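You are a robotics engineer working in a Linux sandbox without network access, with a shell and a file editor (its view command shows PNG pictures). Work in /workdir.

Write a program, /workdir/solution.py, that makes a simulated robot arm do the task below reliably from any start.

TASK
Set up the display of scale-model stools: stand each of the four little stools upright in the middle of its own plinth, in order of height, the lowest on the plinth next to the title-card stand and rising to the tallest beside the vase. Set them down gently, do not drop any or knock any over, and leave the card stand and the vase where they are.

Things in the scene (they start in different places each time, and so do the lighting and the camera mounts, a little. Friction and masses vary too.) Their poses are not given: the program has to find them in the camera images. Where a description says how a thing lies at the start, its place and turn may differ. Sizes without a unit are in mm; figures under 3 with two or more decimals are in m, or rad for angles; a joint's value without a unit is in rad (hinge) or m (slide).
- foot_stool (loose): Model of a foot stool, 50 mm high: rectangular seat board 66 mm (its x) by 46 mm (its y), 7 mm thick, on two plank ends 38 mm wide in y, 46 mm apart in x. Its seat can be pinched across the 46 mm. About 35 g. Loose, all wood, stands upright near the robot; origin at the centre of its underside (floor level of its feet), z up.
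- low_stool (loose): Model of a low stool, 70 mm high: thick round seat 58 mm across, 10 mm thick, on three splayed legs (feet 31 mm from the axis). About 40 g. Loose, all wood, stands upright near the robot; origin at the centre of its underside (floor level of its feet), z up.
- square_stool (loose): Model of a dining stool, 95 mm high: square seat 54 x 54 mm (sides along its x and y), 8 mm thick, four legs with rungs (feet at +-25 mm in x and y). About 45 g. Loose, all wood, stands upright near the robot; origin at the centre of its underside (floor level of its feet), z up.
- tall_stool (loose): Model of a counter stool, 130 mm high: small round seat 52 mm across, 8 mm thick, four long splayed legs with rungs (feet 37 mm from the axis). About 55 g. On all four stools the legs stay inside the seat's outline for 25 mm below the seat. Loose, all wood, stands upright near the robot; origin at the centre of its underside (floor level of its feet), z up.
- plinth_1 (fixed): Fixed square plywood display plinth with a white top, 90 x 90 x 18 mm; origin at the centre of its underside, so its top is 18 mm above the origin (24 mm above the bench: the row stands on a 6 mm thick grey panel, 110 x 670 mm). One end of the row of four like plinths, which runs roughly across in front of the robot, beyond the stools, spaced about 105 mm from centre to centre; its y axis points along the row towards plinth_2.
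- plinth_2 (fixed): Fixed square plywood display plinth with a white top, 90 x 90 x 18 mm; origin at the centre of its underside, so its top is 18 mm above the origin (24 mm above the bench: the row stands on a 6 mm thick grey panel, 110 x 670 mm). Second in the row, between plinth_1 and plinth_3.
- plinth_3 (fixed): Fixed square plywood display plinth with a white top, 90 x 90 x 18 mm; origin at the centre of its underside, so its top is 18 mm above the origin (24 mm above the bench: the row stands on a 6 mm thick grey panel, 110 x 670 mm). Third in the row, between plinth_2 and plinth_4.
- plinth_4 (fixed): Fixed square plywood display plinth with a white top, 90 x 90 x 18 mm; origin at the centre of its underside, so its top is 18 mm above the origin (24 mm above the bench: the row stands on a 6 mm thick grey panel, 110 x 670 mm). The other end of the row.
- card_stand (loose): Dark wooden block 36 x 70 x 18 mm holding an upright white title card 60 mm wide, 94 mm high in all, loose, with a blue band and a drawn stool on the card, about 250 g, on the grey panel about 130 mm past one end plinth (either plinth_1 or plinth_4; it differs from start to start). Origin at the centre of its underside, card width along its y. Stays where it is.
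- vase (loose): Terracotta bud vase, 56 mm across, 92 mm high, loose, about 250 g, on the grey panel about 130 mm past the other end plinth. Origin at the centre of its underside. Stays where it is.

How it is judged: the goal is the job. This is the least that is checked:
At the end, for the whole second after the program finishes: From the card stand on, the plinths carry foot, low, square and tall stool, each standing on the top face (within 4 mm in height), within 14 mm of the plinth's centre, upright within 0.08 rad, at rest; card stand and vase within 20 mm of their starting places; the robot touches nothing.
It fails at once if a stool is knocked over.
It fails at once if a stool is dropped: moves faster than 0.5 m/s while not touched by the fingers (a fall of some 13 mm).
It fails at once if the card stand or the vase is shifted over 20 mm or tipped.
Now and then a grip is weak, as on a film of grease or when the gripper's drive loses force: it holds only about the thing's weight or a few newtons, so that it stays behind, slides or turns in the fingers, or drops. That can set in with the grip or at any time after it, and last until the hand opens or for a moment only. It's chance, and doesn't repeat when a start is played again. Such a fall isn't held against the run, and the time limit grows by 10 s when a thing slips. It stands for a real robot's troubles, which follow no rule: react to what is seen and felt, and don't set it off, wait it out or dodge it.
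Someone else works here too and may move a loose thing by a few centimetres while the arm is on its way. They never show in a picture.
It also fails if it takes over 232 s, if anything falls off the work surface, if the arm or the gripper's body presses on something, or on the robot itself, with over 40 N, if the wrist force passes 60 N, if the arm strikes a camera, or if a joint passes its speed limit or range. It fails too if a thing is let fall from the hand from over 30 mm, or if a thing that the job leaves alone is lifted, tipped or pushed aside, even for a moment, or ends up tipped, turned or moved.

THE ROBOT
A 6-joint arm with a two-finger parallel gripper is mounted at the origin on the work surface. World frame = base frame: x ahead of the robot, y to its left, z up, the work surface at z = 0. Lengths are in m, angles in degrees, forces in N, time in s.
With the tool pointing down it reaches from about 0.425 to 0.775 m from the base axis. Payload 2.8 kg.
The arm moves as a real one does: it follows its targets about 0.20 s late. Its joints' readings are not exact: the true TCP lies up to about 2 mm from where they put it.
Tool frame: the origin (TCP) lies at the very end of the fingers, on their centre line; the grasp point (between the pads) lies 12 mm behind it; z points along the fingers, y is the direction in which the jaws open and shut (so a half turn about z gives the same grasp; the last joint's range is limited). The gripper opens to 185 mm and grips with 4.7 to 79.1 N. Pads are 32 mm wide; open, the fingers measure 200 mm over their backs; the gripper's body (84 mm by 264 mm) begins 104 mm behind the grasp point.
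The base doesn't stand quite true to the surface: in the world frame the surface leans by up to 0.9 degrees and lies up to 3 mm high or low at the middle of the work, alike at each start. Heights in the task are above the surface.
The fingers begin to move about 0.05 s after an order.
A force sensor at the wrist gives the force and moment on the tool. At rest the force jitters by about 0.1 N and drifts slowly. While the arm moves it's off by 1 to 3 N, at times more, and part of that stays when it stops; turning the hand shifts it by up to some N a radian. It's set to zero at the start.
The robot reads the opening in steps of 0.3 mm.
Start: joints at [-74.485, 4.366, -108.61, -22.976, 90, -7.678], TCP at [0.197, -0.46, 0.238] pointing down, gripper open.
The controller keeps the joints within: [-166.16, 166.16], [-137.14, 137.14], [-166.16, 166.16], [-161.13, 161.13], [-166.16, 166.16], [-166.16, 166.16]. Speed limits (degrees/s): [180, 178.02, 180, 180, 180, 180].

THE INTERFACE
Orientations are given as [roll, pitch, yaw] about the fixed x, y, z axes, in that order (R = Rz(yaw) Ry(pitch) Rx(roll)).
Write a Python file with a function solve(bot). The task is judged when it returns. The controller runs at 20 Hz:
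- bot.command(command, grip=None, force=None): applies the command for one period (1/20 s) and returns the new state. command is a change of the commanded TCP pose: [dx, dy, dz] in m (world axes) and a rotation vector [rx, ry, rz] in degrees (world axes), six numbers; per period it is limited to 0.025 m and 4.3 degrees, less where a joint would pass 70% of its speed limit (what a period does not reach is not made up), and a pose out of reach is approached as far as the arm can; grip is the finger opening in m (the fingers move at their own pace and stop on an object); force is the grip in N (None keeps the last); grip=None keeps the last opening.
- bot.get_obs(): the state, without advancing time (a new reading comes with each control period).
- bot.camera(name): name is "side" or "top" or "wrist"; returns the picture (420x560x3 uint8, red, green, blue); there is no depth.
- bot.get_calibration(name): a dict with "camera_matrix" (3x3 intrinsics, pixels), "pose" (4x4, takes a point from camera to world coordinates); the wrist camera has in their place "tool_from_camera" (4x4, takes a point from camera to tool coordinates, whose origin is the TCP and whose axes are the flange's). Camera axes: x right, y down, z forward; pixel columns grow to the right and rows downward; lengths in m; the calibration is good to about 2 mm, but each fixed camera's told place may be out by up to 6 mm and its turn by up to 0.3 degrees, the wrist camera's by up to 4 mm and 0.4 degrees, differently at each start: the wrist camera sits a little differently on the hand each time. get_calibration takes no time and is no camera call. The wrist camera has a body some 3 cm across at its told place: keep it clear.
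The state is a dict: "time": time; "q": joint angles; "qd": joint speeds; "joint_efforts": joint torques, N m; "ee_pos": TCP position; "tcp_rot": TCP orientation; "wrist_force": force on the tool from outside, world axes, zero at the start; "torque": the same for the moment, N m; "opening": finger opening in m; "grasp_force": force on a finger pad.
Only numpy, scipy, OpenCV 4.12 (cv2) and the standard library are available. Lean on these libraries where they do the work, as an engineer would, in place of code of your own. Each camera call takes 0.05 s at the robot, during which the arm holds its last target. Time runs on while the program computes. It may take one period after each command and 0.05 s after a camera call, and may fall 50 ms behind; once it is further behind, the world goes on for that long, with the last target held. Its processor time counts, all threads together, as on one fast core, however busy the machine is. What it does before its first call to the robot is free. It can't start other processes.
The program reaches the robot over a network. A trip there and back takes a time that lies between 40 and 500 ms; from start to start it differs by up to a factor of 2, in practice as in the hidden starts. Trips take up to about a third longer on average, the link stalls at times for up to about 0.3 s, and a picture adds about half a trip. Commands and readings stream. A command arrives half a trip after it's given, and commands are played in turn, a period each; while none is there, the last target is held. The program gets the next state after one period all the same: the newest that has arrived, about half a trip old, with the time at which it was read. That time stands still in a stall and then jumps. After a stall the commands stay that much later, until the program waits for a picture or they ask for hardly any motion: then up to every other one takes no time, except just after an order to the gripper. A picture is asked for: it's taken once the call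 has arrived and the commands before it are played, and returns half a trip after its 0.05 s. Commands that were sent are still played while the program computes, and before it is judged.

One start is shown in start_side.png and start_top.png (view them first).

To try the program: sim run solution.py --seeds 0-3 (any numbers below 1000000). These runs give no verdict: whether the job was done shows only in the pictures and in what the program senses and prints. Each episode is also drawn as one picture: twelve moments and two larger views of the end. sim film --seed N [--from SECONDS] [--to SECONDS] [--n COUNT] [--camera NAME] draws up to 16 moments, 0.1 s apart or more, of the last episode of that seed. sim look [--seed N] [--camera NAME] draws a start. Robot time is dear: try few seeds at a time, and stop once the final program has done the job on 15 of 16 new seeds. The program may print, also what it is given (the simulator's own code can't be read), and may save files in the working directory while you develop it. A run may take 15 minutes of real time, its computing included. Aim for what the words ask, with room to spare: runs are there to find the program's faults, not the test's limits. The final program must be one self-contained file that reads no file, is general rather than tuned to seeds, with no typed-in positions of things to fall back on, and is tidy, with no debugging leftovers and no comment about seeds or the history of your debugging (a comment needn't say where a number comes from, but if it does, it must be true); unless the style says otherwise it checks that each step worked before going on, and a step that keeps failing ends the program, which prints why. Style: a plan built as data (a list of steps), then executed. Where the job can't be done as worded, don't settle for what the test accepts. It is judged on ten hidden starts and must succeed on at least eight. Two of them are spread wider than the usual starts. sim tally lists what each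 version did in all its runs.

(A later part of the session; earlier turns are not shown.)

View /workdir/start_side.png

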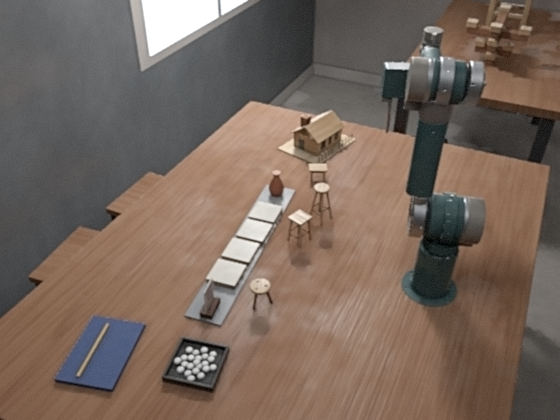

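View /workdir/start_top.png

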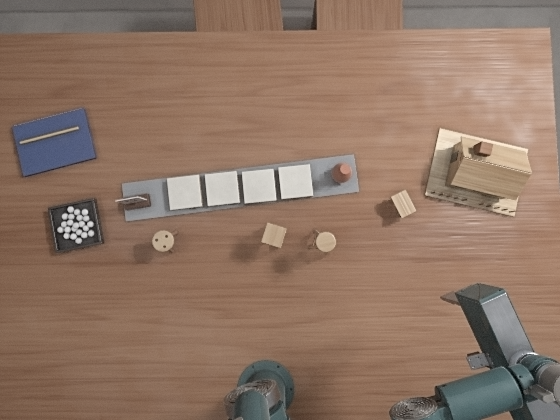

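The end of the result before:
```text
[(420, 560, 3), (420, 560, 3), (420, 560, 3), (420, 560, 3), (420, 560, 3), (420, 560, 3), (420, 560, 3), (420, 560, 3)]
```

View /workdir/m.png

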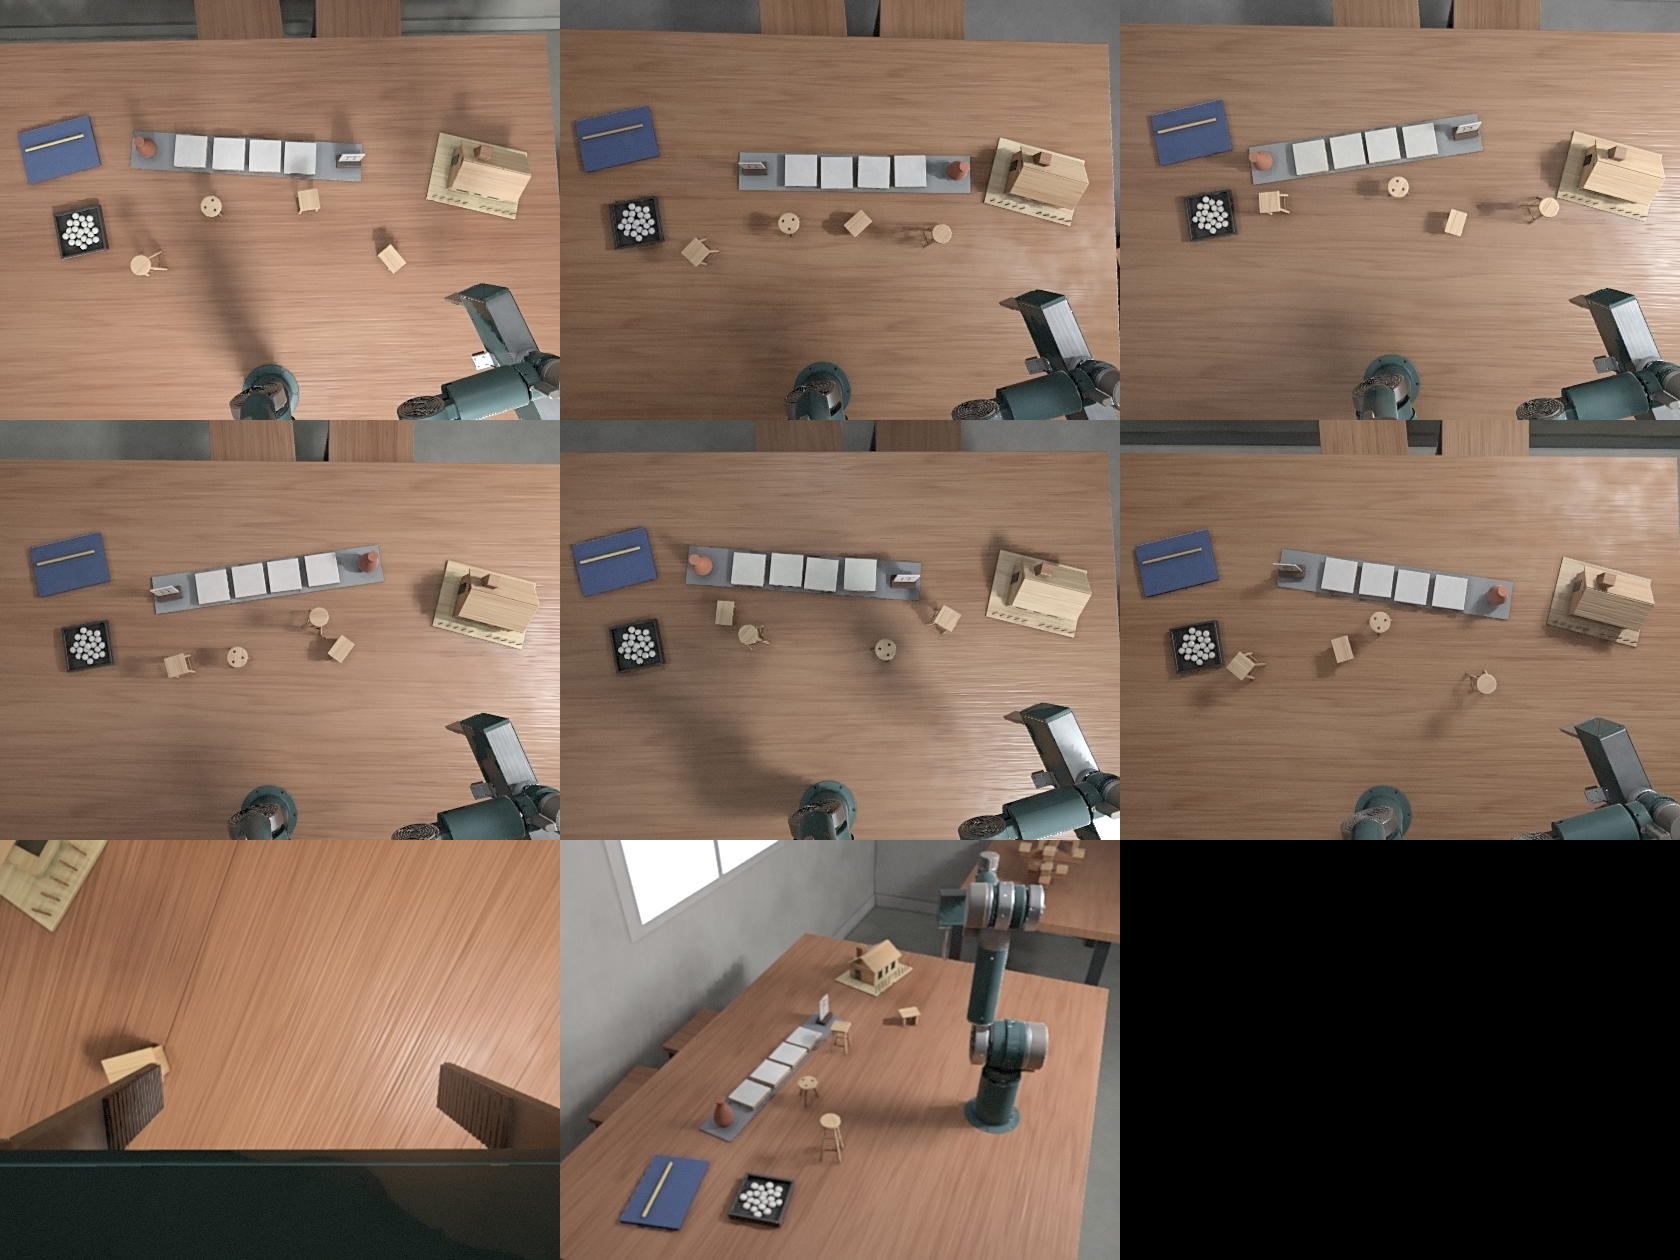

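```bash
cd /workdir; mkdir -p d; cat > probe.py <<'E'
import numpy as np, pickle, time
def solve(bot):
    np.set_printoptions(precision=4,suppress=True)
    D={'cal':{n:bot.get_calibration(n) for n in('side','top','wrist')}}
    D['obs']=bot.get_obs()
    D['im']={n:bot.camera(n) for n in('side','top','wrist')}
    print(D['cal'],D['obs'],bot.get_obs())
    pickle.dump(D,open('/workdir/d/p_%d.pkl'%(time.time()*1000),'wb'))
E
time sim run probe.py --seeds 1; ls d
```

```text
seed 1: ran (3.59 s)
  peaks (forces smoothed over 0.04 s; joint_speed as a share of its limit): {'wrist_N': 0.02, 'joint_speed': 0.0}
  printed:
    {'side': {'camera_matrix': array([[552.9554,   0.    , 277.0556],
           [  0.    , 552.9554, 216.364 ],
           [  0.    ,   0.    ,   1.    ]]), 'pose': array([[-0.9149, -0.2491,  0.3176, -0.0605],
           [-0.4035,  0.5813, -0.7065,  1.2178],
           [-0.0086, -0.7746, -0.6324,  1.1526],
           [ 0.    ,  0.    ,  0.    ,  1.    ]])}, 'top': {'camera_matrix': array([[417.4213,   0.    , 278.5965],
           [  0.    , 417.4213, 211.3349],
           [  0.    ,   0.    ,   1.    ]]), 'pose': array([[-0.0202, -0.9968,  0.0771,  0.4094],
           [-0.9998,  0.0207,  0.0055, -0.0312],
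           [-0.0071, -0.077 , -0.997 ,  1.1998],
           [ 0.    ,  0.    ,  0.    ,  1.    ]])}, 'wrist': {'camera_matrix': array([[324.4496,   0.    , 282.2782],
           [  0.    , 324.4496, 209.9   ],
           [  0.    ,   0.    ,   1.    ]]), 'tool_from_camera': array([[-0.0016, -0.9798, -0.2   ,  0.0643],
           [ 1.    , -0.0014, -0.0012, -0.014 ],
           [ 0.0009, -0.2   ,  0.9798, -0.2116],
           [ 0.    ,  0.    ,  0.    ,  1.    ]])}} {'time': 0.0, 'q': array([ -74.4846,    4.3979, -108.6589,  -22.9467,   90.0003,   -7.677 ]), 'qd': array([-0.0344,  0.0395, -0.2195, -0.0146,  0.1861,  0.1355]), 'joint_efforts': array([  0.1913, -20.3265,  18.1549,  -5.4385,   0.0476,   0.0328]), 'ee_pos': array([ 0.1968, -0.4591,  0.2377]), 'tcp_rot': array([-179.985 ,    0.1091,  -66.8076]), 'wrist_force': array([0., 0., 0.]), 'torque': array([0.0088, 0.0058, 0.0033]), 'grasp_force': 0.0, 'opening': 0.184704} {'time': 2.05, 'q': array([ -74.485 ,    4.3982, -108.6578,  -22.9467,   90.0001,   -7.676 ]), 'qd': array([ 0.0543, -0.0218, -0.0385,  0.1005, -0.0369, -0.0288]), 'joint_efforts': array([  0.2127, -20.3227,  18.1107,  -5.419 ,   0.0452,   0.0437]), 'ee_pos': array([ 0.1968, -0.4591,  0.2377]), 'tcp_rot': array([-179.9853,    0.1083,  -66.8089]), 'wrist_force': array([0.0571, 0.1307, 0.085 ]), 'torque': array([ 0.0035,  0.009 , -0.0071]), 'grasp_force': 0.0, 'opening': 0.184704}
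1 run
p_1799214560595.pkl

real	0m2.443s
user	0m0.025s
sys	0m0.004s
```

```bash
cd /workdir; sed -i "s/D\['im'\]={n:bot.camera(n) for n in('side','top','wrist')}/D['im']={n:bot.camera(n) for n in('side','top')}/; s/print(D.*/print(bot.get_obs()['time'])/" probe.py; mv d/p_*.pkl d/s1.pkl; for s in 0 2 3 4 5 6 7 8 9 10 11; do sim run probe.py --seeds $s | sed -n '1p;4p' | tr '\n' ' '; echo; mv d/p_*.pkl d/s$s.pkl; done
cat > v.py <<'E'
import cv2,numpy as np,pickle
rows=[]
for s in (3,5,8):
    D=pickle.load(open(f'd/s{s}.pkl','rb'))
    r=[]
    for n,sl in(('top',np.s_[100:310,60:500]),('side',np.s_[130:340,170:400])):
        im=D['im'][n]; f=cv2.GaussianBlur(im.astype(np.float32),(0,0),.7)
        R,G,B=cv2.split(f); k=np.median(((G-B)/np.maximum(R-B,1))[sl])
        y=((G-B)-k*(R-B))
        print(s,n,k,np.median(im[sl].reshape(-1,3),0))
        r.append(np.vstack([im[sl][...,::-1],cv2.cvtColor(np.clip(60+y[sl]*12,0,255).astype(np.uint8),cv2.COLOR_GRAY2BGR)]))
    rows.append(np.hstack(r))
cv2.imwrite('m.png',cv2.resize(np.vstack(rows[:2]),None,fx=2,fy=2,interpolation=cv2.INTER_CUBIC))
E
python3 v.py
```

View /workdir/m.png

```text
seed 0: ran (2.82 s)     1.2583 
seed 2: ran (2.77 s)     1.225 
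seed 3: ran (2.97 s)     1.375 
seed 4: ran (2.63 s)     1.1417 
seed 5: ran (2.98 s)     1.4167 
seed 6: ran (3.03 s)     1.4667 
seed 7: ran (2.56 s)     1.0833 
seed 8: ran (2.49 s)     1.0417 
seed 9: ran (2.72 s)     1.225 
seed 10: ran (2.54 s)     1.025 
seed 11: ran (3.02 s)     1.3667 
3 top 0.41284388 [158. 129. 110.]
3 side 0.3762462 [143. 119. 103.]
5 top 0.4136838 [140. 115.  97.]
5 side 0.39430898 [149. 116.  95.]
8 top 0.4029353 [140. 114.  95.]
8 side 0.3428695 [158. 130. 116.]
```

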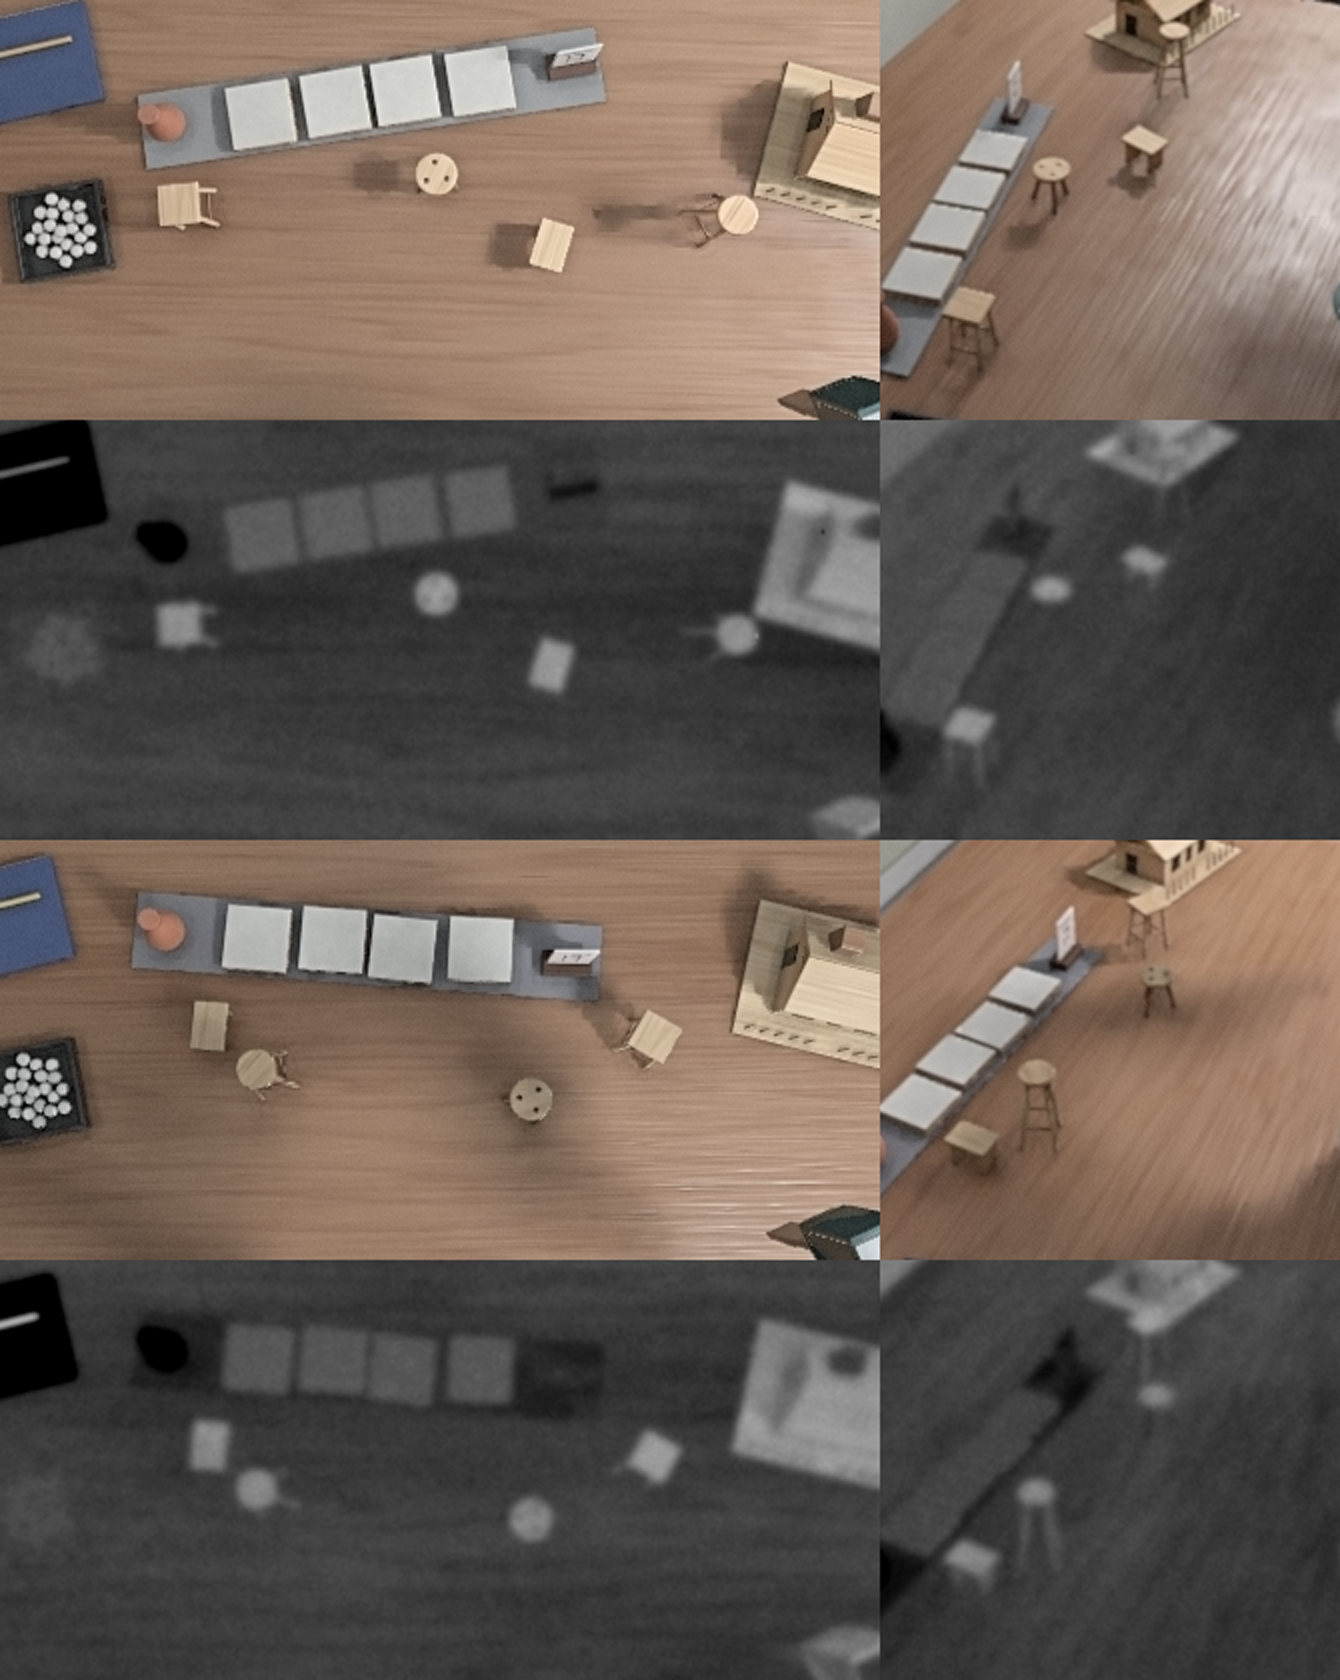

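```bash
cd /workdir; cat > vis.py <<'E'
from dataclasses import dataclass

import cv2
import numpy as np
from scipy import ndimage, optimize
from scipy.spatial.transform import Rotation

cv2.setNumThreads(1)


@dataclass(frozen=True)
class Shape:
    """A thing with a flat top face: a disc of diameter size[0], or a rectangle."""
    name: str
    height: float
    size: tuple
    round: bool
    thickness: float = 0.0
    radius: float = 0.0
    weight: float = 0.0

    def outline(self):
        """Points round the top face's edge, and their outward normals."""
        if self.round:
            normals = unit(np.linspace(0, 2 * np.pi, 48, endpoint=False))
            return normals * self.size[0] / 2, normals
        normals = np.repeat(unit(np.arange(4) * np.pi / 2), 12, axis=0)
        along = np.tile(np.linspace(-0.85, 0.85, 12), 4)[:, None] * turn(normals, np.pi / 2)
        return (normals + along) * np.array(self.size) / 2, normals


STOOLS = (
    Shape("foot stool", 0.050, (0.066, 0.046), False, 0.007, 0.041, 0.34),
    Shape("low stool", 0.070, (0.058, 0.058), True, 0.010, 0.036, 0.39),
    Shape("square stool", 0.095, (0.054, 0.054), False, 0.008, 0.040, 0.44),
    Shape("tall stool", 0.130, (0.052, 0.052), True, 0.008, 0.041, 0.54),
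)
PLINTH = Shape("plinth", 0.024, (0.090, 0.090), False)


def unit(angle):
    return np.stack([np.cos(angle), np.sin(angle)], axis=-1)


def turn(points, angle):
    c, s = np.cos(angle), np.sin(angle)
    return np.asarray(points) @ np.array([[c, s], [-s, c]])


class View:
    def __init__(self, image, matrix, pose, hue=None):
        self.image, self.matrix, self.pose = image, matrix, pose
        red, green, blue = cv2.split(cv2.GaussianBlur(image.astype(np.float32), (0, 0), 0.7))
        self.warmth = red - blue
        self.light = (red + green + blue) / 3
        wood = self.warmth[::4, ::4] > 20
        self.hue = np.median((green - blue)[::4, ::4][wood] / self.warmth[::4, ::4][wood])
        self.yellow = (green - blue - self.hue * self.warmth) / (self.light + 20)
        self.warmth /= self.light + 20

    def project(self, xy, z):
        xy = np.asarray(xy, float)
        points = np.concatenate([xy, np.broadcast_to(z, xy.shape[:-1])[..., None]], axis=-1)
        pixels = (points - self.pose[:3, 3]) @ self.pose[:3, :3] @ self.matrix.T
        return pixels[..., :2] / pixels[..., 2:]

    def sample(self, channel, xy, z):
        uv = self.project(xy, z).astype(np.float32)
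        return cv2.remap(channel, uv, None, cv2.INTER_LINEAR, borderMode=cv2.BORDER_REPLICATE)
E
cat > v.py <<'E'
from vis import *
import pickle
rows=[]
g=np.stack(np.meshgrid(np.arange(.85,.15,-.003),np.arange(.65,-.65,-.003),indexing='ij'),-1)
for s in (0,1,4,7,8,9,10,11):
    D=pickle.load(open(f'd/s{s}.pkl','rb'))
    v=View(D['im']['top'],D['cal']['top']['camera_matrix'],D['cal']['top']['pose'])
    G=lambda a:cv2.cvtColor(np.clip(a,0,255).astype(np.uint8),cv2.COLOR_GRAY2BGR)
    rows.append(np.hstack([v.sample(v.image,g,.024)[...,::-1],G(80+v.sample(v.yellow,g,.024)*2000),G(50+v.sample(v.warmth,g,.024)*400)]))
cv2.imwrite('m.png',np.vstack(rows))
E
python3 v.py
```

View /workdir/m.png

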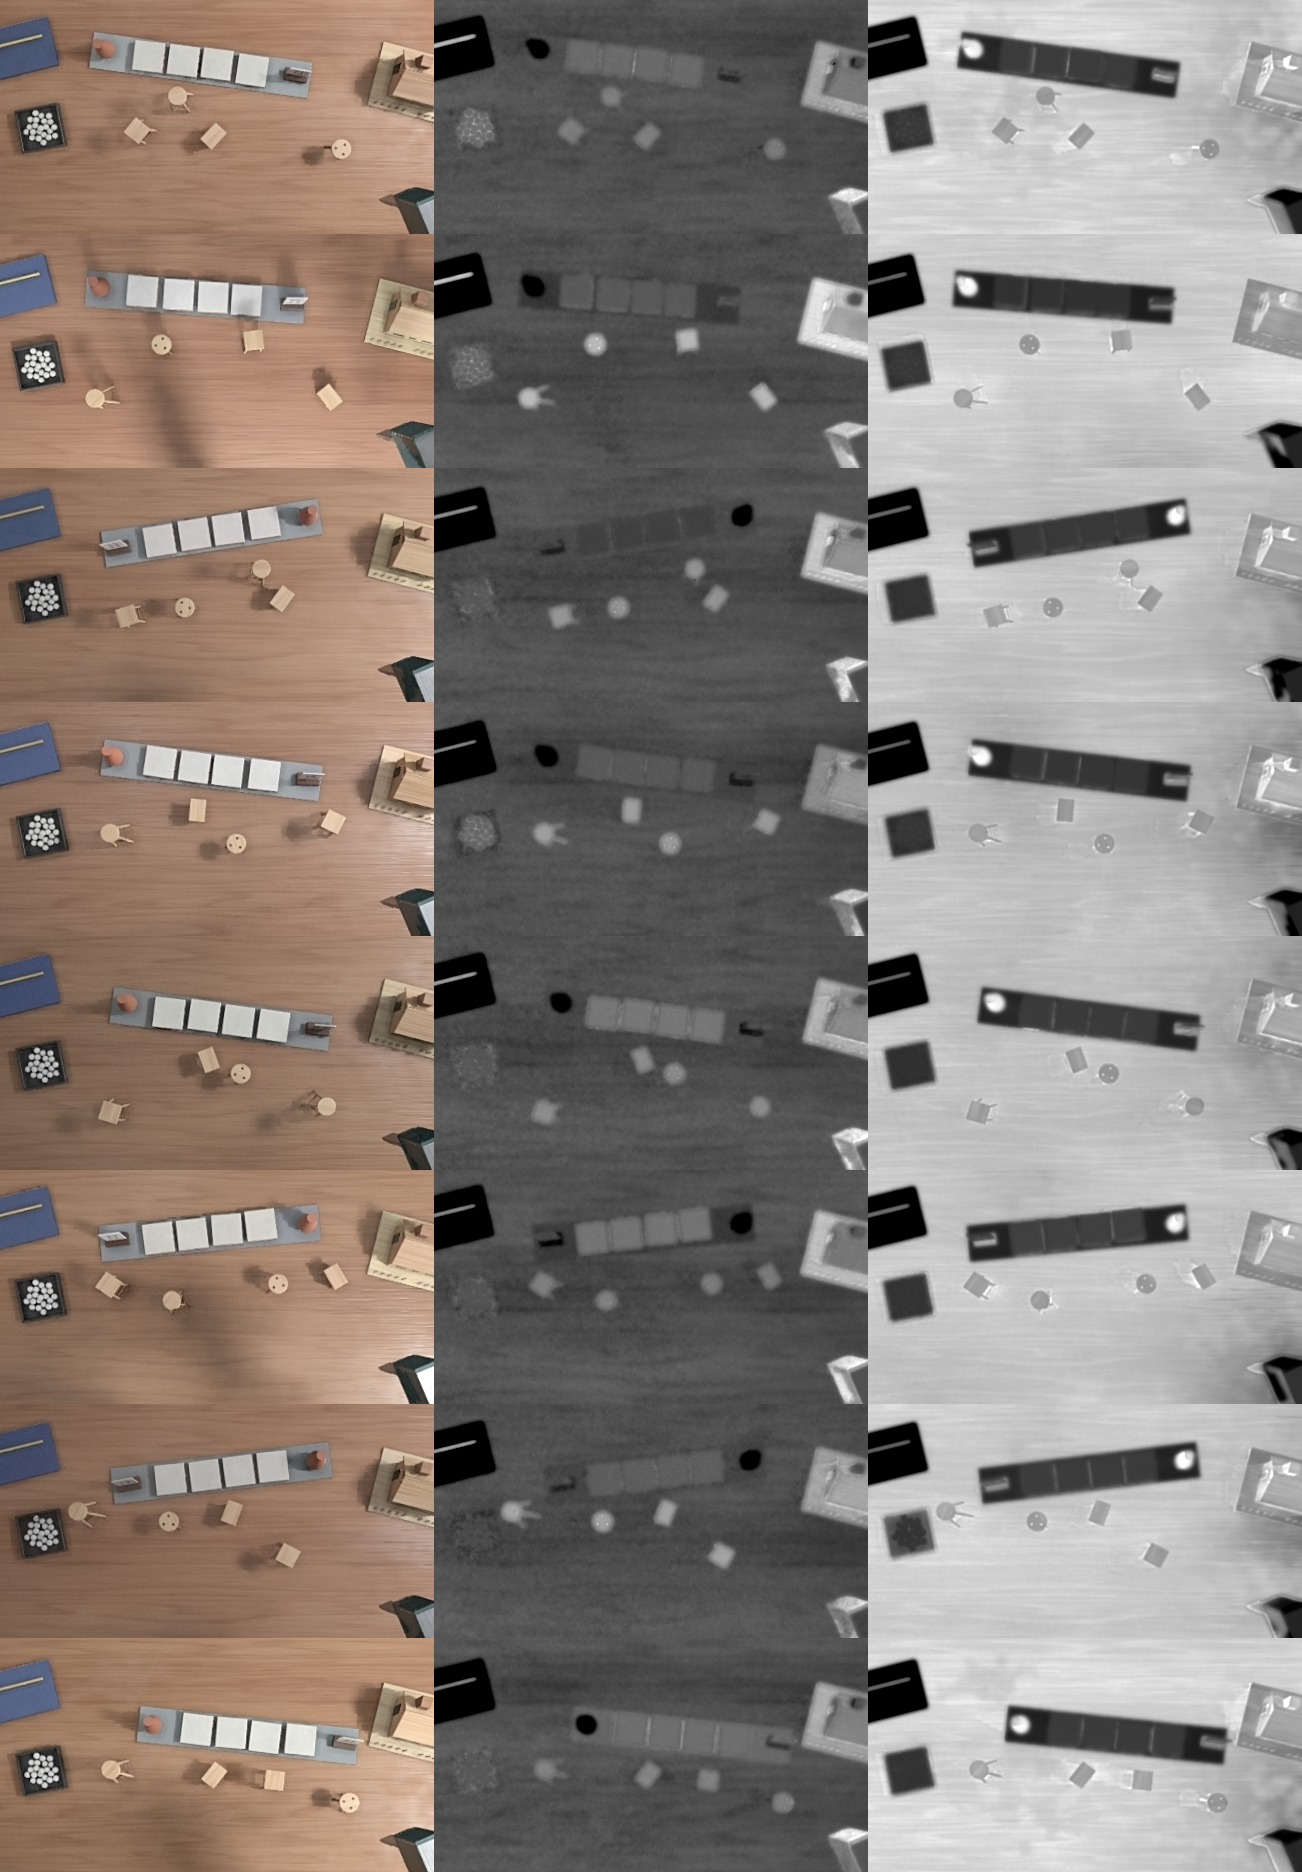

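```bash
cd /workdir; cat >> vis.py <<'E'


def grid(centre, half, step):
    """World xy of a map's cells: axis 0 runs along x, axis 1 along y."""
    counts = np.round(np.broadcast_to(half, 2) / step).astype(int)
    axes = [c + step * np.arange(-n, n + 1) for c, n in zip(centre, counts)]
    return np.stack(np.meshgrid(*axes, indexing="ij"), axis=-1)


def outside(shape, points):
    if shape.round:
        return np.linalg.norm(points, axis=-1) - shape.size[0] / 2
    return (np.abs(points) - np.array(shape.size) / 2).max(axis=-1)


def match(view, channel, shape, z, centre, half, step, yaws, rim):
    """Map of how much the channel inside the shape exceeds that in a rim round it."""
    reach = step * np.ceil((np.hypot(*shape.size) / 2 + rim) / step)
    cells = grid(centre, half, step)
    patch = view.sample(channel, grid(centre, cells[-1, -1] - centre + reach, step), z)
    scores = []
    for yaw in yaws:
        d = outside(shape, turn(grid((0, 0), reach, step), -yaw))
        w = np.clip(-2 * d / step, -1, 1) * np.clip((rim - np.abs(d)) / step + 0.5, 0, 1)
        w = np.where(w > 0, w / w[w > 0].sum(), -w / w[w < 0].sum())
        scores.append(cv2.matchTemplate(patch, w.astype(np.float32), cv2.TM_CCORR))
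    return cells, np.max(scores, axis=0), np.asarray(yaws)[np.argmax(scores, axis=0)]

PANEL = Shape("panel", 0.006, (0.110, 0.670), False)
def find_row(view):
    cold = (view.warmth < 0.5 * np.median(view.warmth)).astype(np.float32)
    cells, score, yaw = match(view, cold, PANEL, 0.012, (0.55, 0), (0.3, 0.4), 0.005, np.radians(np.arange(-40, 41)), 0.025)
    best = np.unravel_index(score.argmax(), score.shape)
    return cells[best], yaw[best], score[best]

def yaws_of(shape):
    return [0.] if shape.round else np.radians(np.arange(0, 90 if shape.size[0]==shape.size[1] else 180, 10))

def find_stools(top, side, dbg=False):
    wood = np.clip(top.yellow, 0, None) * (top.warmth > 0.45 * np.median(top.warmth))
    wood = wood.astype(np.float32)
    cells = grid((0.45, 0), (0.35, 0.7), 0.003)
    m = cv2.GaussianBlur(top.sample(wood, cells, 0.085), (0, 0), 1)
    disc = lambda n: cv2.getStructuringElement(cv2.MORPH_ELLIPSE, (n, n))
    blobs = cv2.morphologyEx(m, cv2.MORPH_OPEN, disc(11)) - cv2.morphologyEx(m, cv2.MORPH_OPEN, disc(27))
    blobs = cv2.GaussianBlur(blobs, (0, 0), 4)
    peaks = np.argwhere((blobs == cv2.dilate(blobs, disc(25))) & (blobs > 0.003))
    peaks = sorted(map(tuple, peaks), key=lambda p: -blobs[p])[:8]
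    S=np.zeros((4,len(peaks))); P={}
    for j,p in enumerate(peaks):
        line=f'{cells[p].round(3)} {blobs[p]:.3f} '
        for i,sh in enumerate(STOOLS):
            eye=top.pose[:3,3]; g=eye[:2]+(cells[p]-eye[:2])*(eye[2]-sh.height)/(eye[2]-.085)
            c,s,y=match(top,wood,sh,sh.height,g,.012,.002,yaws_of(sh),.008)
            b=np.unravel_index(s.argmax(),s.shape)
            c2,s2,_=match(side,side.yellow,sh,sh.height,c[b],.016,.002,[y[b]],.008)
            b2=np.unravel_index(s2.argmax(),s2.shape)
            line+=f'| {s[b]*1000:.1f} {s2.max()*1000:.1f} {((c2[b2]-c[b])*1000).round().astype(int)}'
            S[i,j]=s[b]+.5*s2.max(); P[i,j]=(c[b],y[b])
        if dbg: print(line)
    r,c=optimize.linear_sum_assignment(-S)
    if dbg: print(c)
    return [P[k] for k in zip(r,c)]
E
cat > v.py <<'E'
from vis import *
import pickle,time
rows=[]
for s in range(12):
    D=pickle.load(open(f'd/s{s}.pkl','rb'))
    v,sd=[View(D['im'][n],D['cal'][n]['camera_matrix'],D['cal'][n]['pose']) for n in('top','side')]
    t=time.time();r=find_row(v);print(s,r,time.time()-t)
    st=find_stools(v,sd,1);print(time.time()-t,[round(np.hypot(*a[0]),3) for a in st])
    im=v.image[...,::-1].copy()
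    for sh,(xy,yaw) in zip(STOOLS+(PANEL,),st+[r[:2]]):
        uv=v.project(turn(sh.outline()[0],yaw)+xy,sh.height)
        for p in uv[::3]: im[int(round(p[1])),int(round(p[0]))]=(255,0,0)
        cv2.putText(im,sh.name[:3],tuple((uv.mean(0)+(-10,28)).astype(int).tolist()),0,.4,(0,255,0))
    rows.append(im[90:320])
cv2.imwrite('m.png',np.vstack([np.hstack(rows[i:i+3]) for i in range(0,12,3)]))
E
python3 v.py
```

View /workdir/m.png

```text
0 (array([0.66, 0.05]), np.float64(-0.13962634015954636), np.float32(0.94028336)) 0.2552926540374756
[ 0.675 -0.492] 0.036 | 15.9 -0.7 [ 16 -12]| 13.2 -0.4 [ 16 -14]| 16.2 0.1 [16 16]| 12.8 0.7 [-16 -16]
[ 0.558 -0.465] 0.029 | 14.1 0.6 [-16 -14]| 11.2 2.1 [-16 -12]| 14.5 1.0 [-16 -16]| 11.8 1.3 [0 8]
[0.459 0.225] 0.019 | 9.7 1.7 [ 16 -16]| 8.8 7.2 [ -4 -16]| 10.4 9.1 [-12   8]| 8.7 2.4 [-10  16]
[0.555 0.111] 0.019 | 8.9 2.4 [-16  16]| 10.3 0.9 [-16  14]| 9.7 3.7 [  4 -16]| 10.9 8.5 [-16   8]
[0.441 0.009] 0.019 | 11.9 9.4 [-14  14]| 9.3 4.0 [-10  16]| 10.7 0.0 [16 -8]| 9.6 1.2 [-4 12]
[ 0.522 -0.564] 0.018 | 14.7 6.1 [ -6 -14]| 9.0 4.8 [-16  16]| 10.2 3.0 [-16  16]| 10.2 3.6 [-14 -14]
[ 0.405 -0.354] 0.017 | 8.6 6.3 [ -2 -10]| 10.9 6.4 [-10  14]| 10.1 2.3 [-16  16]| 11.1 0.1 [-16 -16]
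[ 0.222 -0.546] 0.013 | 8.8 3.7 [-16   2]| 7.2 -0.3 [12  4]| 6.8 0.7 [ 16 -16]| 8.2 1.1 [12  6]
[5 6 0 3]
0.40828537940979004 [np.float64(0.774), np.float64(0.541), np.float64(0.836), np.float64(0.56)]
1 (array([0.665, 0.065]), np.float64(-0.08726646259971647), np.float32(0.93287915)) 0.23804569244384766
[0.516 0.156] 0.045 | 22.2 14.3 [  8 -16]| 23.4 20.9 [-4 -2]| 24.2 19.4 [-12  16]| 23.5 1.0 [-10 -16]
[ 0.528 -0.105] 0.044 | 21.6 4.7 [ 10 -16]| 19.6 10.6 [  4 -16]| 23.9 21.2 [ 0 -2]| 19.1 11.6 [-14  16]
[0.36  0.345] 0.044 | 20.8 4.2 [ -6 -16]| 22.9 5.8 [ -8 -10]| 22.6 7.3 [-16  16]| 23.7 19.4 [-2 -6]
[ 0.366 -0.321] 0.041 | 24.1 14.5 [-6  8]| 18.6 10.9 [-6  4]| 22.0 6.1 [-14  16]| 19.4 0.5 [4 4]
[ 0.561 -0.462] 0.026 | 16.4 5.5 [12 16]| 12.3 2.7 [16  8]| 17.5 3.6 [-10  -4]| 12.4 1.2 [ 16 -16]
[ 0.522 -0.522] 0.025 | 17.3 5.8 [6 4]| 13.2 8.7 [-8  6]| 16.5 5.8 [  2 -16]| 14.8 3.9 [-16   2]
[ 0.495 -0.624] 0.024 | 22.2 7.1 [16 16]| 17.6 1.3 [16 16]| 20.6 3.0 [16  6]| 19.2 1.9 [16 16]
[ 0.666 -0.486] 0.020 | 22.6 8.8 [-16  16]| 18.5 1.9 [-16  16]| 22.4 -1.4 [-16 -16]| 19.5 -0.1 [ 16 -12]
[3 0 1 2]
0.38727235794067383 [np.float64(0.492), np.float64(0.542), np.float64(0.535), np.float64(0.493)]
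2 (array([ 0.62 , -0.085]), np.float64(0.0), np.float32(0.95884)) 0.23213911056518555
[ 0.639 -0.483] 0.035 | 15.8 7.7 [ 6 16]| 11.0 3.7 [16 16]| 15.3 4.4 [ -8 -16]| 10.5 6.1 [4 8]
[0.471 0.099] 0.027 | 13.7 13.1 [ 16 -10]| 14.4 13.1 [ 2 12]| 14.9 7.1 [-2 16]| 14.5 0.9 [  0 -16]
[ 0.471 -0.087] 0.025 | 14.3 10.5 [ 2 16]| 12.2 6.9 [ 4 16]| 14.2 0.9 [-14  16]| 12.5 1.0 [-16  -6]
[0.39  0.342] 0.025 | 11.5 3.2 [  6 -16]| 10.2 8.7 [ 10 -16]| 12.4 13.2 [4 4]| 10.0 2.8 [-16  16]
[ 0.447 -0.312] 0.023 | 11.0 1.8 [12  2]| 13.4 1.5 [ 4 16]| 12.4 4.0 [ 16 -16]| 14.0 5.9 [ 2 16]
[ 0.489 -0.657] 0.008 | 10.6 -0.8 [-16  16]| 9.8 -0.2 [-16 -16]| 11.9 -0.1 [16 16]| 10.2 0.4 [-16 -12]
[ 0.669 -0.63 ] 0.008 | 7.0 4.1 [ -6 -16]| 5.8 4.2 [-14  10]| 5.7 2.0 [-16  16]| 7.1 -0.1 [ 12 -16]
[0.384 0.687] 0.004 | 1.8 0.9 [-16 -16]| 1.3 1.4 [-16 -10]| 1.4 1.2 [4 2]| 1.3 2.4 [-8 16]
[0 1 3 4]
0.37889671325683594 [np.float64(0.826), np.float64(0.48), np.float64(0.518), np.float64(0.537)]
3 (array([0.665, 0.085]), np.float64(0.17453292519943295), np.float32(0.91409)) 0.23126769065856934
[0.498 0.336] 0.030 | 14.8 4.1 [  8 -16]| 13.6 8.5 [ 12 -16]| 16.7 16.5 [0 0]| 13.4 8.2 [-14  16]
[ 0.549 -0.012] 0.029 | 14.6 10.8 [  6 -16]| 17.2 12.9 [-2  4]| 16.8 11.0 [-8 16]| 17.4 1.1 [ 14 -16]
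[ 0.456 -0.168] 0.027 | 15.7 10.9 [-4  4]| 13.0 7.7 [-2 16]| 15.1 2.3 [-16  16]| 13.2 0.5 [ -6 -16]
[ 0.501 -0.414] 0.024 | 11.4 4.2 [ 16 -16]| 15.3 6.6 [12 16]| 13.0 5.9 [-12 -12]| 16.4 1.7 [-16  12]
[ 0.669 -0.498] 0.018 | 11.5 2.2 [-10  16]| 10.1 0.7 [-16  16]| 12.6 -1.0 [16 12]| 10.2 0.0 [14 16]
[ 0.219 -0.552] 0.017 | 11.4 5.4 [-16 -16]| 8.9 -1.4 [16 16]| 9.1 -2.2 [-16 -16]| 9.5 0.2 [16 14]
[ 0.561 -0.471] 0.013 | 12.8 3.7 [-16  -6]| 11.3 2.6 [ 2 16]| 13.4 0.4 [-12   8]| 11.8 3.3 [-12   4]
[ 0.483 -0.663] 0.006 | 7.2 1.9 [16 16]| 7.0 -0.5 [16 16]| 7.7 1.0 [16 -8]| 8.2 3.2 [16 16]
[2 1 0 3]
0.3794381618499756 [np.float64(0.485), np.float64(0.549), np.float64(0.6), np.float64(0.638)]
4 (array([0.66 , 0.015]), np.float64(0.15707963267948966), np.float32(0.9337102)) 0.2338862419128418
[ 0.666 -0.495] 0.040 | 19.0 3.8 [-16  16]| 16.0 -0.0 [-16  16]| 19.5 0.9 [-16 -16]| 16.1 0.4 [14 10]
[0.408 0.255] 0.030 | 14.0 4.0 [ 12 -16]| 13.5 12.0 [  8 -16]| 16.1 15.1 [-2  8]| 13.6 3.3 [-10  16]
[0.432 0.09 ] 0.027 | 13.7 12.1 [ 10 -16]| 15.9 12.9 [ 0 10]| 15.5 5.5 [-4 16]| 16.1 1.0 [4 0]
[ 0.456 -0.186] 0.025 | 16.0 9.4 [ 2 16]| 12.4 4.5 [ 0 16]| 14.2 -0.6 [-16  16]| 12.9 0.4 [  4 -16]
[ 0.54  -0.126] 0.025 | 12.5 1.0 [8 2]| 15.9 1.4 [-6 16]| 13.7 8.7 [ 16 -16]| 17.2 11.0 [ 0 16]
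[0.099 0.006] 0.004 | 1.8 0.3 [ 16 -16]| 1.2 0.4 [0 8]| 1.5 0.3 [12 12]| 1.4 0.3 [-12  16]
[ 0.264 -0.189] 0.004 | 1.7 0.7 [-12  16]| 1.2 0.4 [-10  -2]| 1.9 0.5 [ 16 -16]| 1.3 0.6 [-2 -2]
[0.27 0.66] 0.004 | 1.9 1.2 [-16   0]| 1.9 0.9 [10 16]| 2.2 1.1 [14  6]| 1.9 1.2 [-16  -4]
[0 2 1 4]
0.38015127182006836 [np.float64(0.852), np.float64(0.442), np.float64(0.48), np.float64(0.551)]
5 (array([0.66, 0.06]), np.float64(-0.08726646259971647), np.float32(0.91287917)) 0.22415518760681152
[0.543 0.267] 0.034 | 19.2 15.9 [ 8 10]| 16.2 10.8 [-4 16]| 19.4 2.4 [-12  16]| 16.4 0.1 [16 -8]
[ 0.519 -0.324] 0.033 | 16.0 4.7 [ 14 -16]| 14.5 6.6 [ 6 -8]| 17.6 8.5 [-4 16]| 14.5 3.3 [  4 -12]
[ 0.438 -0.156] 0.033 | 16.1 12.5 [ 10 -10]| 16.8 11.7 [4 8]| 17.4 6.6 [-6 16]| 17.1 1.6 [6 8]
[0.483 0.204] 0.031 | 14.6 3.9 [-10  -2]| 16.7 4.0 [-8 -2]| 16.0 5.8 [ 16 -16]| 17.5 13.9 [-2  6]
[ 0.159 -0.582] 0.023 | 18.7 9.8 [ -2 -16]| 12.7 13.0 [ -6 -14]| 14.2 14.6 [-16  12]| 14.4 8.4 [16  2]
[ 0.624 -0.483] 0.010 | 9.2 1.0 [16 16]| 7.6 3.5 [16 16]| 9.9 4.9 [  8 -16]| 7.3 9.0 [-8 12]
[ 0.615 -0.675] 0.009 | 10.9 2.6 [ 12 -16]| 9.1 3.1 [ -6 -16]| 10.8 3.9 [-16  -2]| 9.5 0.3 [-16  16]
[ 0.669 -0.57 ] 0.009 | 6.7 8.6 [-14   2]| 5.6 7.4 [-12  16]| 5.9 2.5 [-16  16]| 7.1 0.1 [16 -6]
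[0 2 1 3]
0.37019896507263184 [np.float64(0.612), np.float64(0.463), np.float64(0.61), np.float64(0.521)]
6 (array([ 0.645, -0.03 ]), np.float64(-0.12217304763960307), np.float32(0.90940434)) 0.22408223152160645
[0.408 0.375] 0.019 | 9.4 2.1 [-16  10]| 8.2 5.1 [ 16 -16]| 10.4 11.9 [10  0]| 8.2 2.3 [-16  16]
[ 0.369 -0.273] 0.018 | 8.7 1.4 [16 -2]| 10.7 1.7 [ 8 12]| 9.5 2.8 [ 16 -16]| 11.4 8.5 [0 4]
[ 0.603 -0.474] 0.018 | 8.1 2.1 [ 4 16]| 6.2 0.3 [ 6 16]| 7.3 0.5 [16 16]| 6.8 5.1 [-14 -16]
[ 0.672 -0.498] 0.017 | 8.2 3.3 [-16  16]| 6.9 0.3 [-16  16]| 8.8 -0.1 [16 12]| 7.6 -0.1 [ 16 -10]
[0.528 0.009] 0.016 | 7.9 6.0 [ 14 -16]| 10.8 6.0 [4 6]| 9.0 4.7 [-10  16]| 11.6 0.4 [16 -2]
[0.45  0.108] 0.016 | 10.9 7.1 [6 8]| 8.4 4.4 [-16  16]| 9.2 0.2 [-6 16]| 9.0 1.3 [ 16 -16]
[ 0.489 -0.657] 0.006 | 9.4 1.8 [-4 16]| 8.1 0.2 [16 16]| 9.1 0.9 [16 16]| 8.3 0.9 [-16 -16]
[ 0.663 -0.627] 0.005 | 4.4 2.9 [ -8 -16]| 3.2 2.6 [-16  16]| 3.9 -0.2 [-16  -4]| 4.1 1.4 [  0 -16]
[5 4 0 1]
0.36823248863220215 [np.float64(0.466), np.float64(0.529), np.float64(0.55), np.float64(0.455)]
7 (array([0.65, 0.02]), np.float64(-0.12217304763960307), np.float32(0.92093927)) 0.2301485538482666
[0.519 0.054] 0.031 | 17.0 13.1 [-2 12]| 14.4 7.7 [ 4 16]| 17.1 -0.5 [-10  16]| 14.8 1.3 [16  8]
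[0.453 0.303] 0.031 | 13.7 2.1 [  4 -16]| 14.0 2.5 [ 0 -6]| 14.7 7.6 [ 14 -16]| 14.7 18.0 [4 8]
[ 0.486 -0.33 ] 0.031 | 15.1 3.1 [ 12 -16]| 13.6 7.7 [ 12 -12]| 16.9 8.6 [ 4 14]| 13.5 2.7 [-4 16]
[ 0.426 -0.057] 0.030 | 15.0 11.4 [ 12 -12]| 15.3 13.5 [ 4 10]| 16.1 7.8 [-4 16]| 15.4 0.7 [ 2 -4]
[ 0.663 -0.549] 0.018 | 8.4 0.9 [-14  16]| 8.2 1.7 [-14  10]| 8.4 2.2 [-16  -6]| 9.8 -0.4 [16 -2]
[ 0.54  -0.447] 0.007 | 9.4 0.9 [-16  16]| 7.5 0.7 [-6 -2]| 8.5 2.1 [ 16 -16]| 8.0 4.0 [-2 10]
[ 0.657 -0.63 ] 0.006 | 5.6 3.9 [ 0 16]| 5.6 3.2 [-8 16]| 5.4 1.7 [-16  16]| 7.2 -0.7 [16 16]
[ 0.24  -0.537] 0.005 | 7.1 0.2 [-16  -8]| 6.1 0.5 [-16 -14]| 6.8 0.2 [-16   4]| 6.6 0.2 [16 -8]
[0 3 2 1]
0.37671422958374023 [np.float64(0.528), np.float64(0.43), np.float64(0.585), np.float64(0.538)]
8 (array([ 0.605, -0.01 ]), np.float64(-0.12217304763960307), np.float32(0.92166)) 0.22898387908935547
[ 0.624 -0.483] 0.026 | 12.6 6.9 [16 16]| 10.9 4.6 [16 16]| 13.7 3.6 [ 4 16]| 10.6 3.0 [ -6 -16]
[0.327 0.303] 0.025 | 11.3 0.8 [ 4 16]| 9.3 4.0 [ 14 -16]| 11.5 11.9 [ -4 -10]| 9.2 7.4 [-16  16]
[ 0.438 -0.069] 0.024 | 12.4 5.4 [  4 -16]| 13.2 7.5 [-6 -4]| 13.7 7.4 [-12  16]| 13.5 0.1 [-10 -16]
[ 0.345 -0.312] 0.024 | 11.1 0.4 [ -8 -16]| 13.1 0.8 [ -8 -10]| 12.4 1.5 [ 16 -16]| 13.5 5.9 [  0 -16]
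[0.477 0.024] 0.022 | 14.5 9.6 [-2 -4]| 10.8 7.5 [-10  16]| 12.5 1.2 [-16  16]| 11.6 0.4 [14 -6]
[ 0.519 -0.57 ] 0.015 | 16.4 3.6 [-16  16]| 9.5 0.5 [ -4 -16]| 10.6 1.8 [-16 -12]| 11.8 3.3 [-10 -16]
[0.306 0.663] 0.004 | 2.0 0.5 [ 16 -16]| 1.7 0.9 [16 -8]| 2.0 0.8 [4 4]| 1.9 1.3 [16 -8]
[ 0.303 -0.087] 0.004 | 1.8 1.1 [-16  -4]| 1.4 0.9 [-16 -12]| 1.9 0.6 [-16  16]| 1.5 0.3 [ -6 -16]
[4 2 1 3]
0.37900352478027344 [np.float64(0.479), np.float64(0.445), np.float64(0.447), np.float64(0.458)]
9 (array([0.665, 0.02 ]), np.float64(0.10471975511965978), np.float32(0.93082863)) 0.23319244384765625
[ 0.678 -0.492] 0.035 | 18.4 0.1 [ 16 -12]| 14.7 1.0 [16  8]| 17.7 0.9 [14 16]| 14.9 1.2 [-10 -16]
[ 0.555 -0.468] 0.029 | 15.6 4.1 [-16 -16]| 14.0 3.7 [-16   6]| 17.7 0.2 [-16   2]| 13.8 0.6 [16 16]
[ 0.522 -0.567] 0.027 | 15.4 7.9 [-6 -2]| 11.6 5.8 [-16  16]| 13.9 1.3 [  4 -16]| 12.7 1.9 [-4 16]
[0.504 0.306] 0.020 | 10.1 4.8 [ 16 -16]| 9.8 9.5 [  0 -12]| 11.6 11.9 [-12  16]| 9.7 1.3 [-14  16]
[0.459 0.126] 0.019 | 9.7 0.9 [14 16]| 11.5 1.8 [  2 -12]| 10.3 8.1 [  4 -16]| 12.1 9.0 [-8 16]
[ 0.507 -0.174] 0.017 | 8.5 6.5 [-6  4]| 10.9 5.5 [-6  8]| 9.5 1.5 [-6 16]| 11.3 2.1 [-14 -16]
[ 0.528 -0.339] 0.015 | 11.0 3.3 [-12  10]| 8.3 7.2 [-14 -12]| 9.5 6.8 [-16   8]| 8.7 0.9 [-16 -16]
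[ 0.666 -0.63 ] 0.007 | 7.3 1.9 [-16   2]| 4.9 1.3 [-16  16]| 5.4 0.1 [ -2 -16]| 6.2 1.3 [16 -6]
[2 1 0 4]
0.38164281845092773 [np.float64(0.789), np.float64(0.72), np.float64(0.837), np.float64(0.47)]
10 (array([ 0.645, -0.01 ]), np.float64(0.12217304763960307), np.float32(0.94092757)) 0.23062968254089355
[ 0.399 -0.204] 0.035 | 17.6 6.9 [ 16 -16]| 16.0 10.0 [10 -8]| 19.7 12.3 [-4 16]| 15.9 -0.2 [ 16 -16]
[0.525 0.393] 0.035 | 16.6 1.7 [-12  -6]| 17.7 2.4 [-16   2]| 17.3 9.9 [ 14 -16]| 18.7 19.6 [0 8]
[0.495 0.135] 0.034 | 17.1 13.5 [  2 -10]| 19.2 14.5 [-4 14]| 18.8 4.4 [-10  16]| 19.6 -0.3 [16 12]
[ 0.522 -0.045] 0.031 | 19.6 11.3 [-4 16]| 15.0 4.2 [-6 16]| 16.8 0.6 [ -4 -16]| 15.9 1.2 [-8 -6]
[ 0.672 -0.498] 0.016 | 11.5 2.2 [-16  16]| 10.0 0.4 [-16 -16]| 12.9 0.5 [-16  -6]| 9.9 0.2 [16 -6]
[ 0.663 -0.549] 0.016 | 9.7 2.1 [-16  -6]| 8.9 2.0 [-16  16]| 8.9 -1.2 [16 10]| 10.2 0.7 [10 16]
[ 0.228 -0.531] 0.007 | 7.5 -0.1 [-16   6]| 4.7 -0.1 [16 16]| 5.6 -0.1 [12  2]| 5.4 0.4 [  8 -16]
[ 0.519 -0.666] 0.006 | 10.7 5.2 [ 16 -14]| 7.6 5.4 [8 8]| 8.6 3.8 [16  8]| 9.7 4.4 [16 16]
[3 2 0 1]
0.3792610168457031 [np.float64(0.524), np.float64(0.515), np.float64(0.447), np.float64(0.644)]
11 (array([ 0.56 , -0.095]), np.float64(-0.10471975511965978), np.float32(0.9579279)) 0.2370457649230957
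[ 0.666 -0.495] 0.034 | 16.4 6.8 [-4 16]| 14.6 3.4 [-10  16]| 17.6 -0.3 [-16 -16]| 14.8 -0.1 [ 6 12]
[0.441 0.006] 0.021 | 12.6 8.5 [12  4]| 10.2 7.0 [ 8 16]| 11.5 1.7 [ 4 16]| 10.5 1.0 [-10 -14]
[ 0.426 -0.165] 0.020 | 10.8 0.9 [ 16 -16]| 9.9 4.9 [ 16 -16]| 12.2 7.6 [12  6]| 9.9 3.0 [-2 16]
[0.456 0.3  ] 0.020 | 9.3 1.9 [  6 -16]| 8.7 1.7 [2 4]| 9.3 2.0 [ 16 -16]| 9.1 9.3 [10 -2]
[ 0.36  -0.378] 0.019 | 10.7 6.0 [ 16 -16]| 13.4 7.0 [14  8]| 12.3 5.5 [ 2 16]| 13.0 0.4 [-12 -16]
[ 0.219 -0.546] 0.015 | 9.5 3.7 [-16 -14]| 6.7 1.1 [-16 -16]| 6.8 1.3 [-16 -16]| 7.3 0.8 [ 16 -16]
[ 0.516 -0.558] 0.013 | 11.1 5.8 [-14 -16]| 8.0 4.7 [-16 -12]| 9.4 4.6 [-14  -4]| 9.0 2.4 [2 4]
[ 0.66  -0.627] 0.006 | 5.4 3.0 [ 0 16]| 3.2 2.2 [-8 16]| 3.7 1.3 [-16 -16]| 4.3 -0.4 [-16  16]
[0 4 2 3]
0.388202428817749 [np.float64(0.855), np.float64(0.525), np.float64(0.454), np.float64(0.539)]
```

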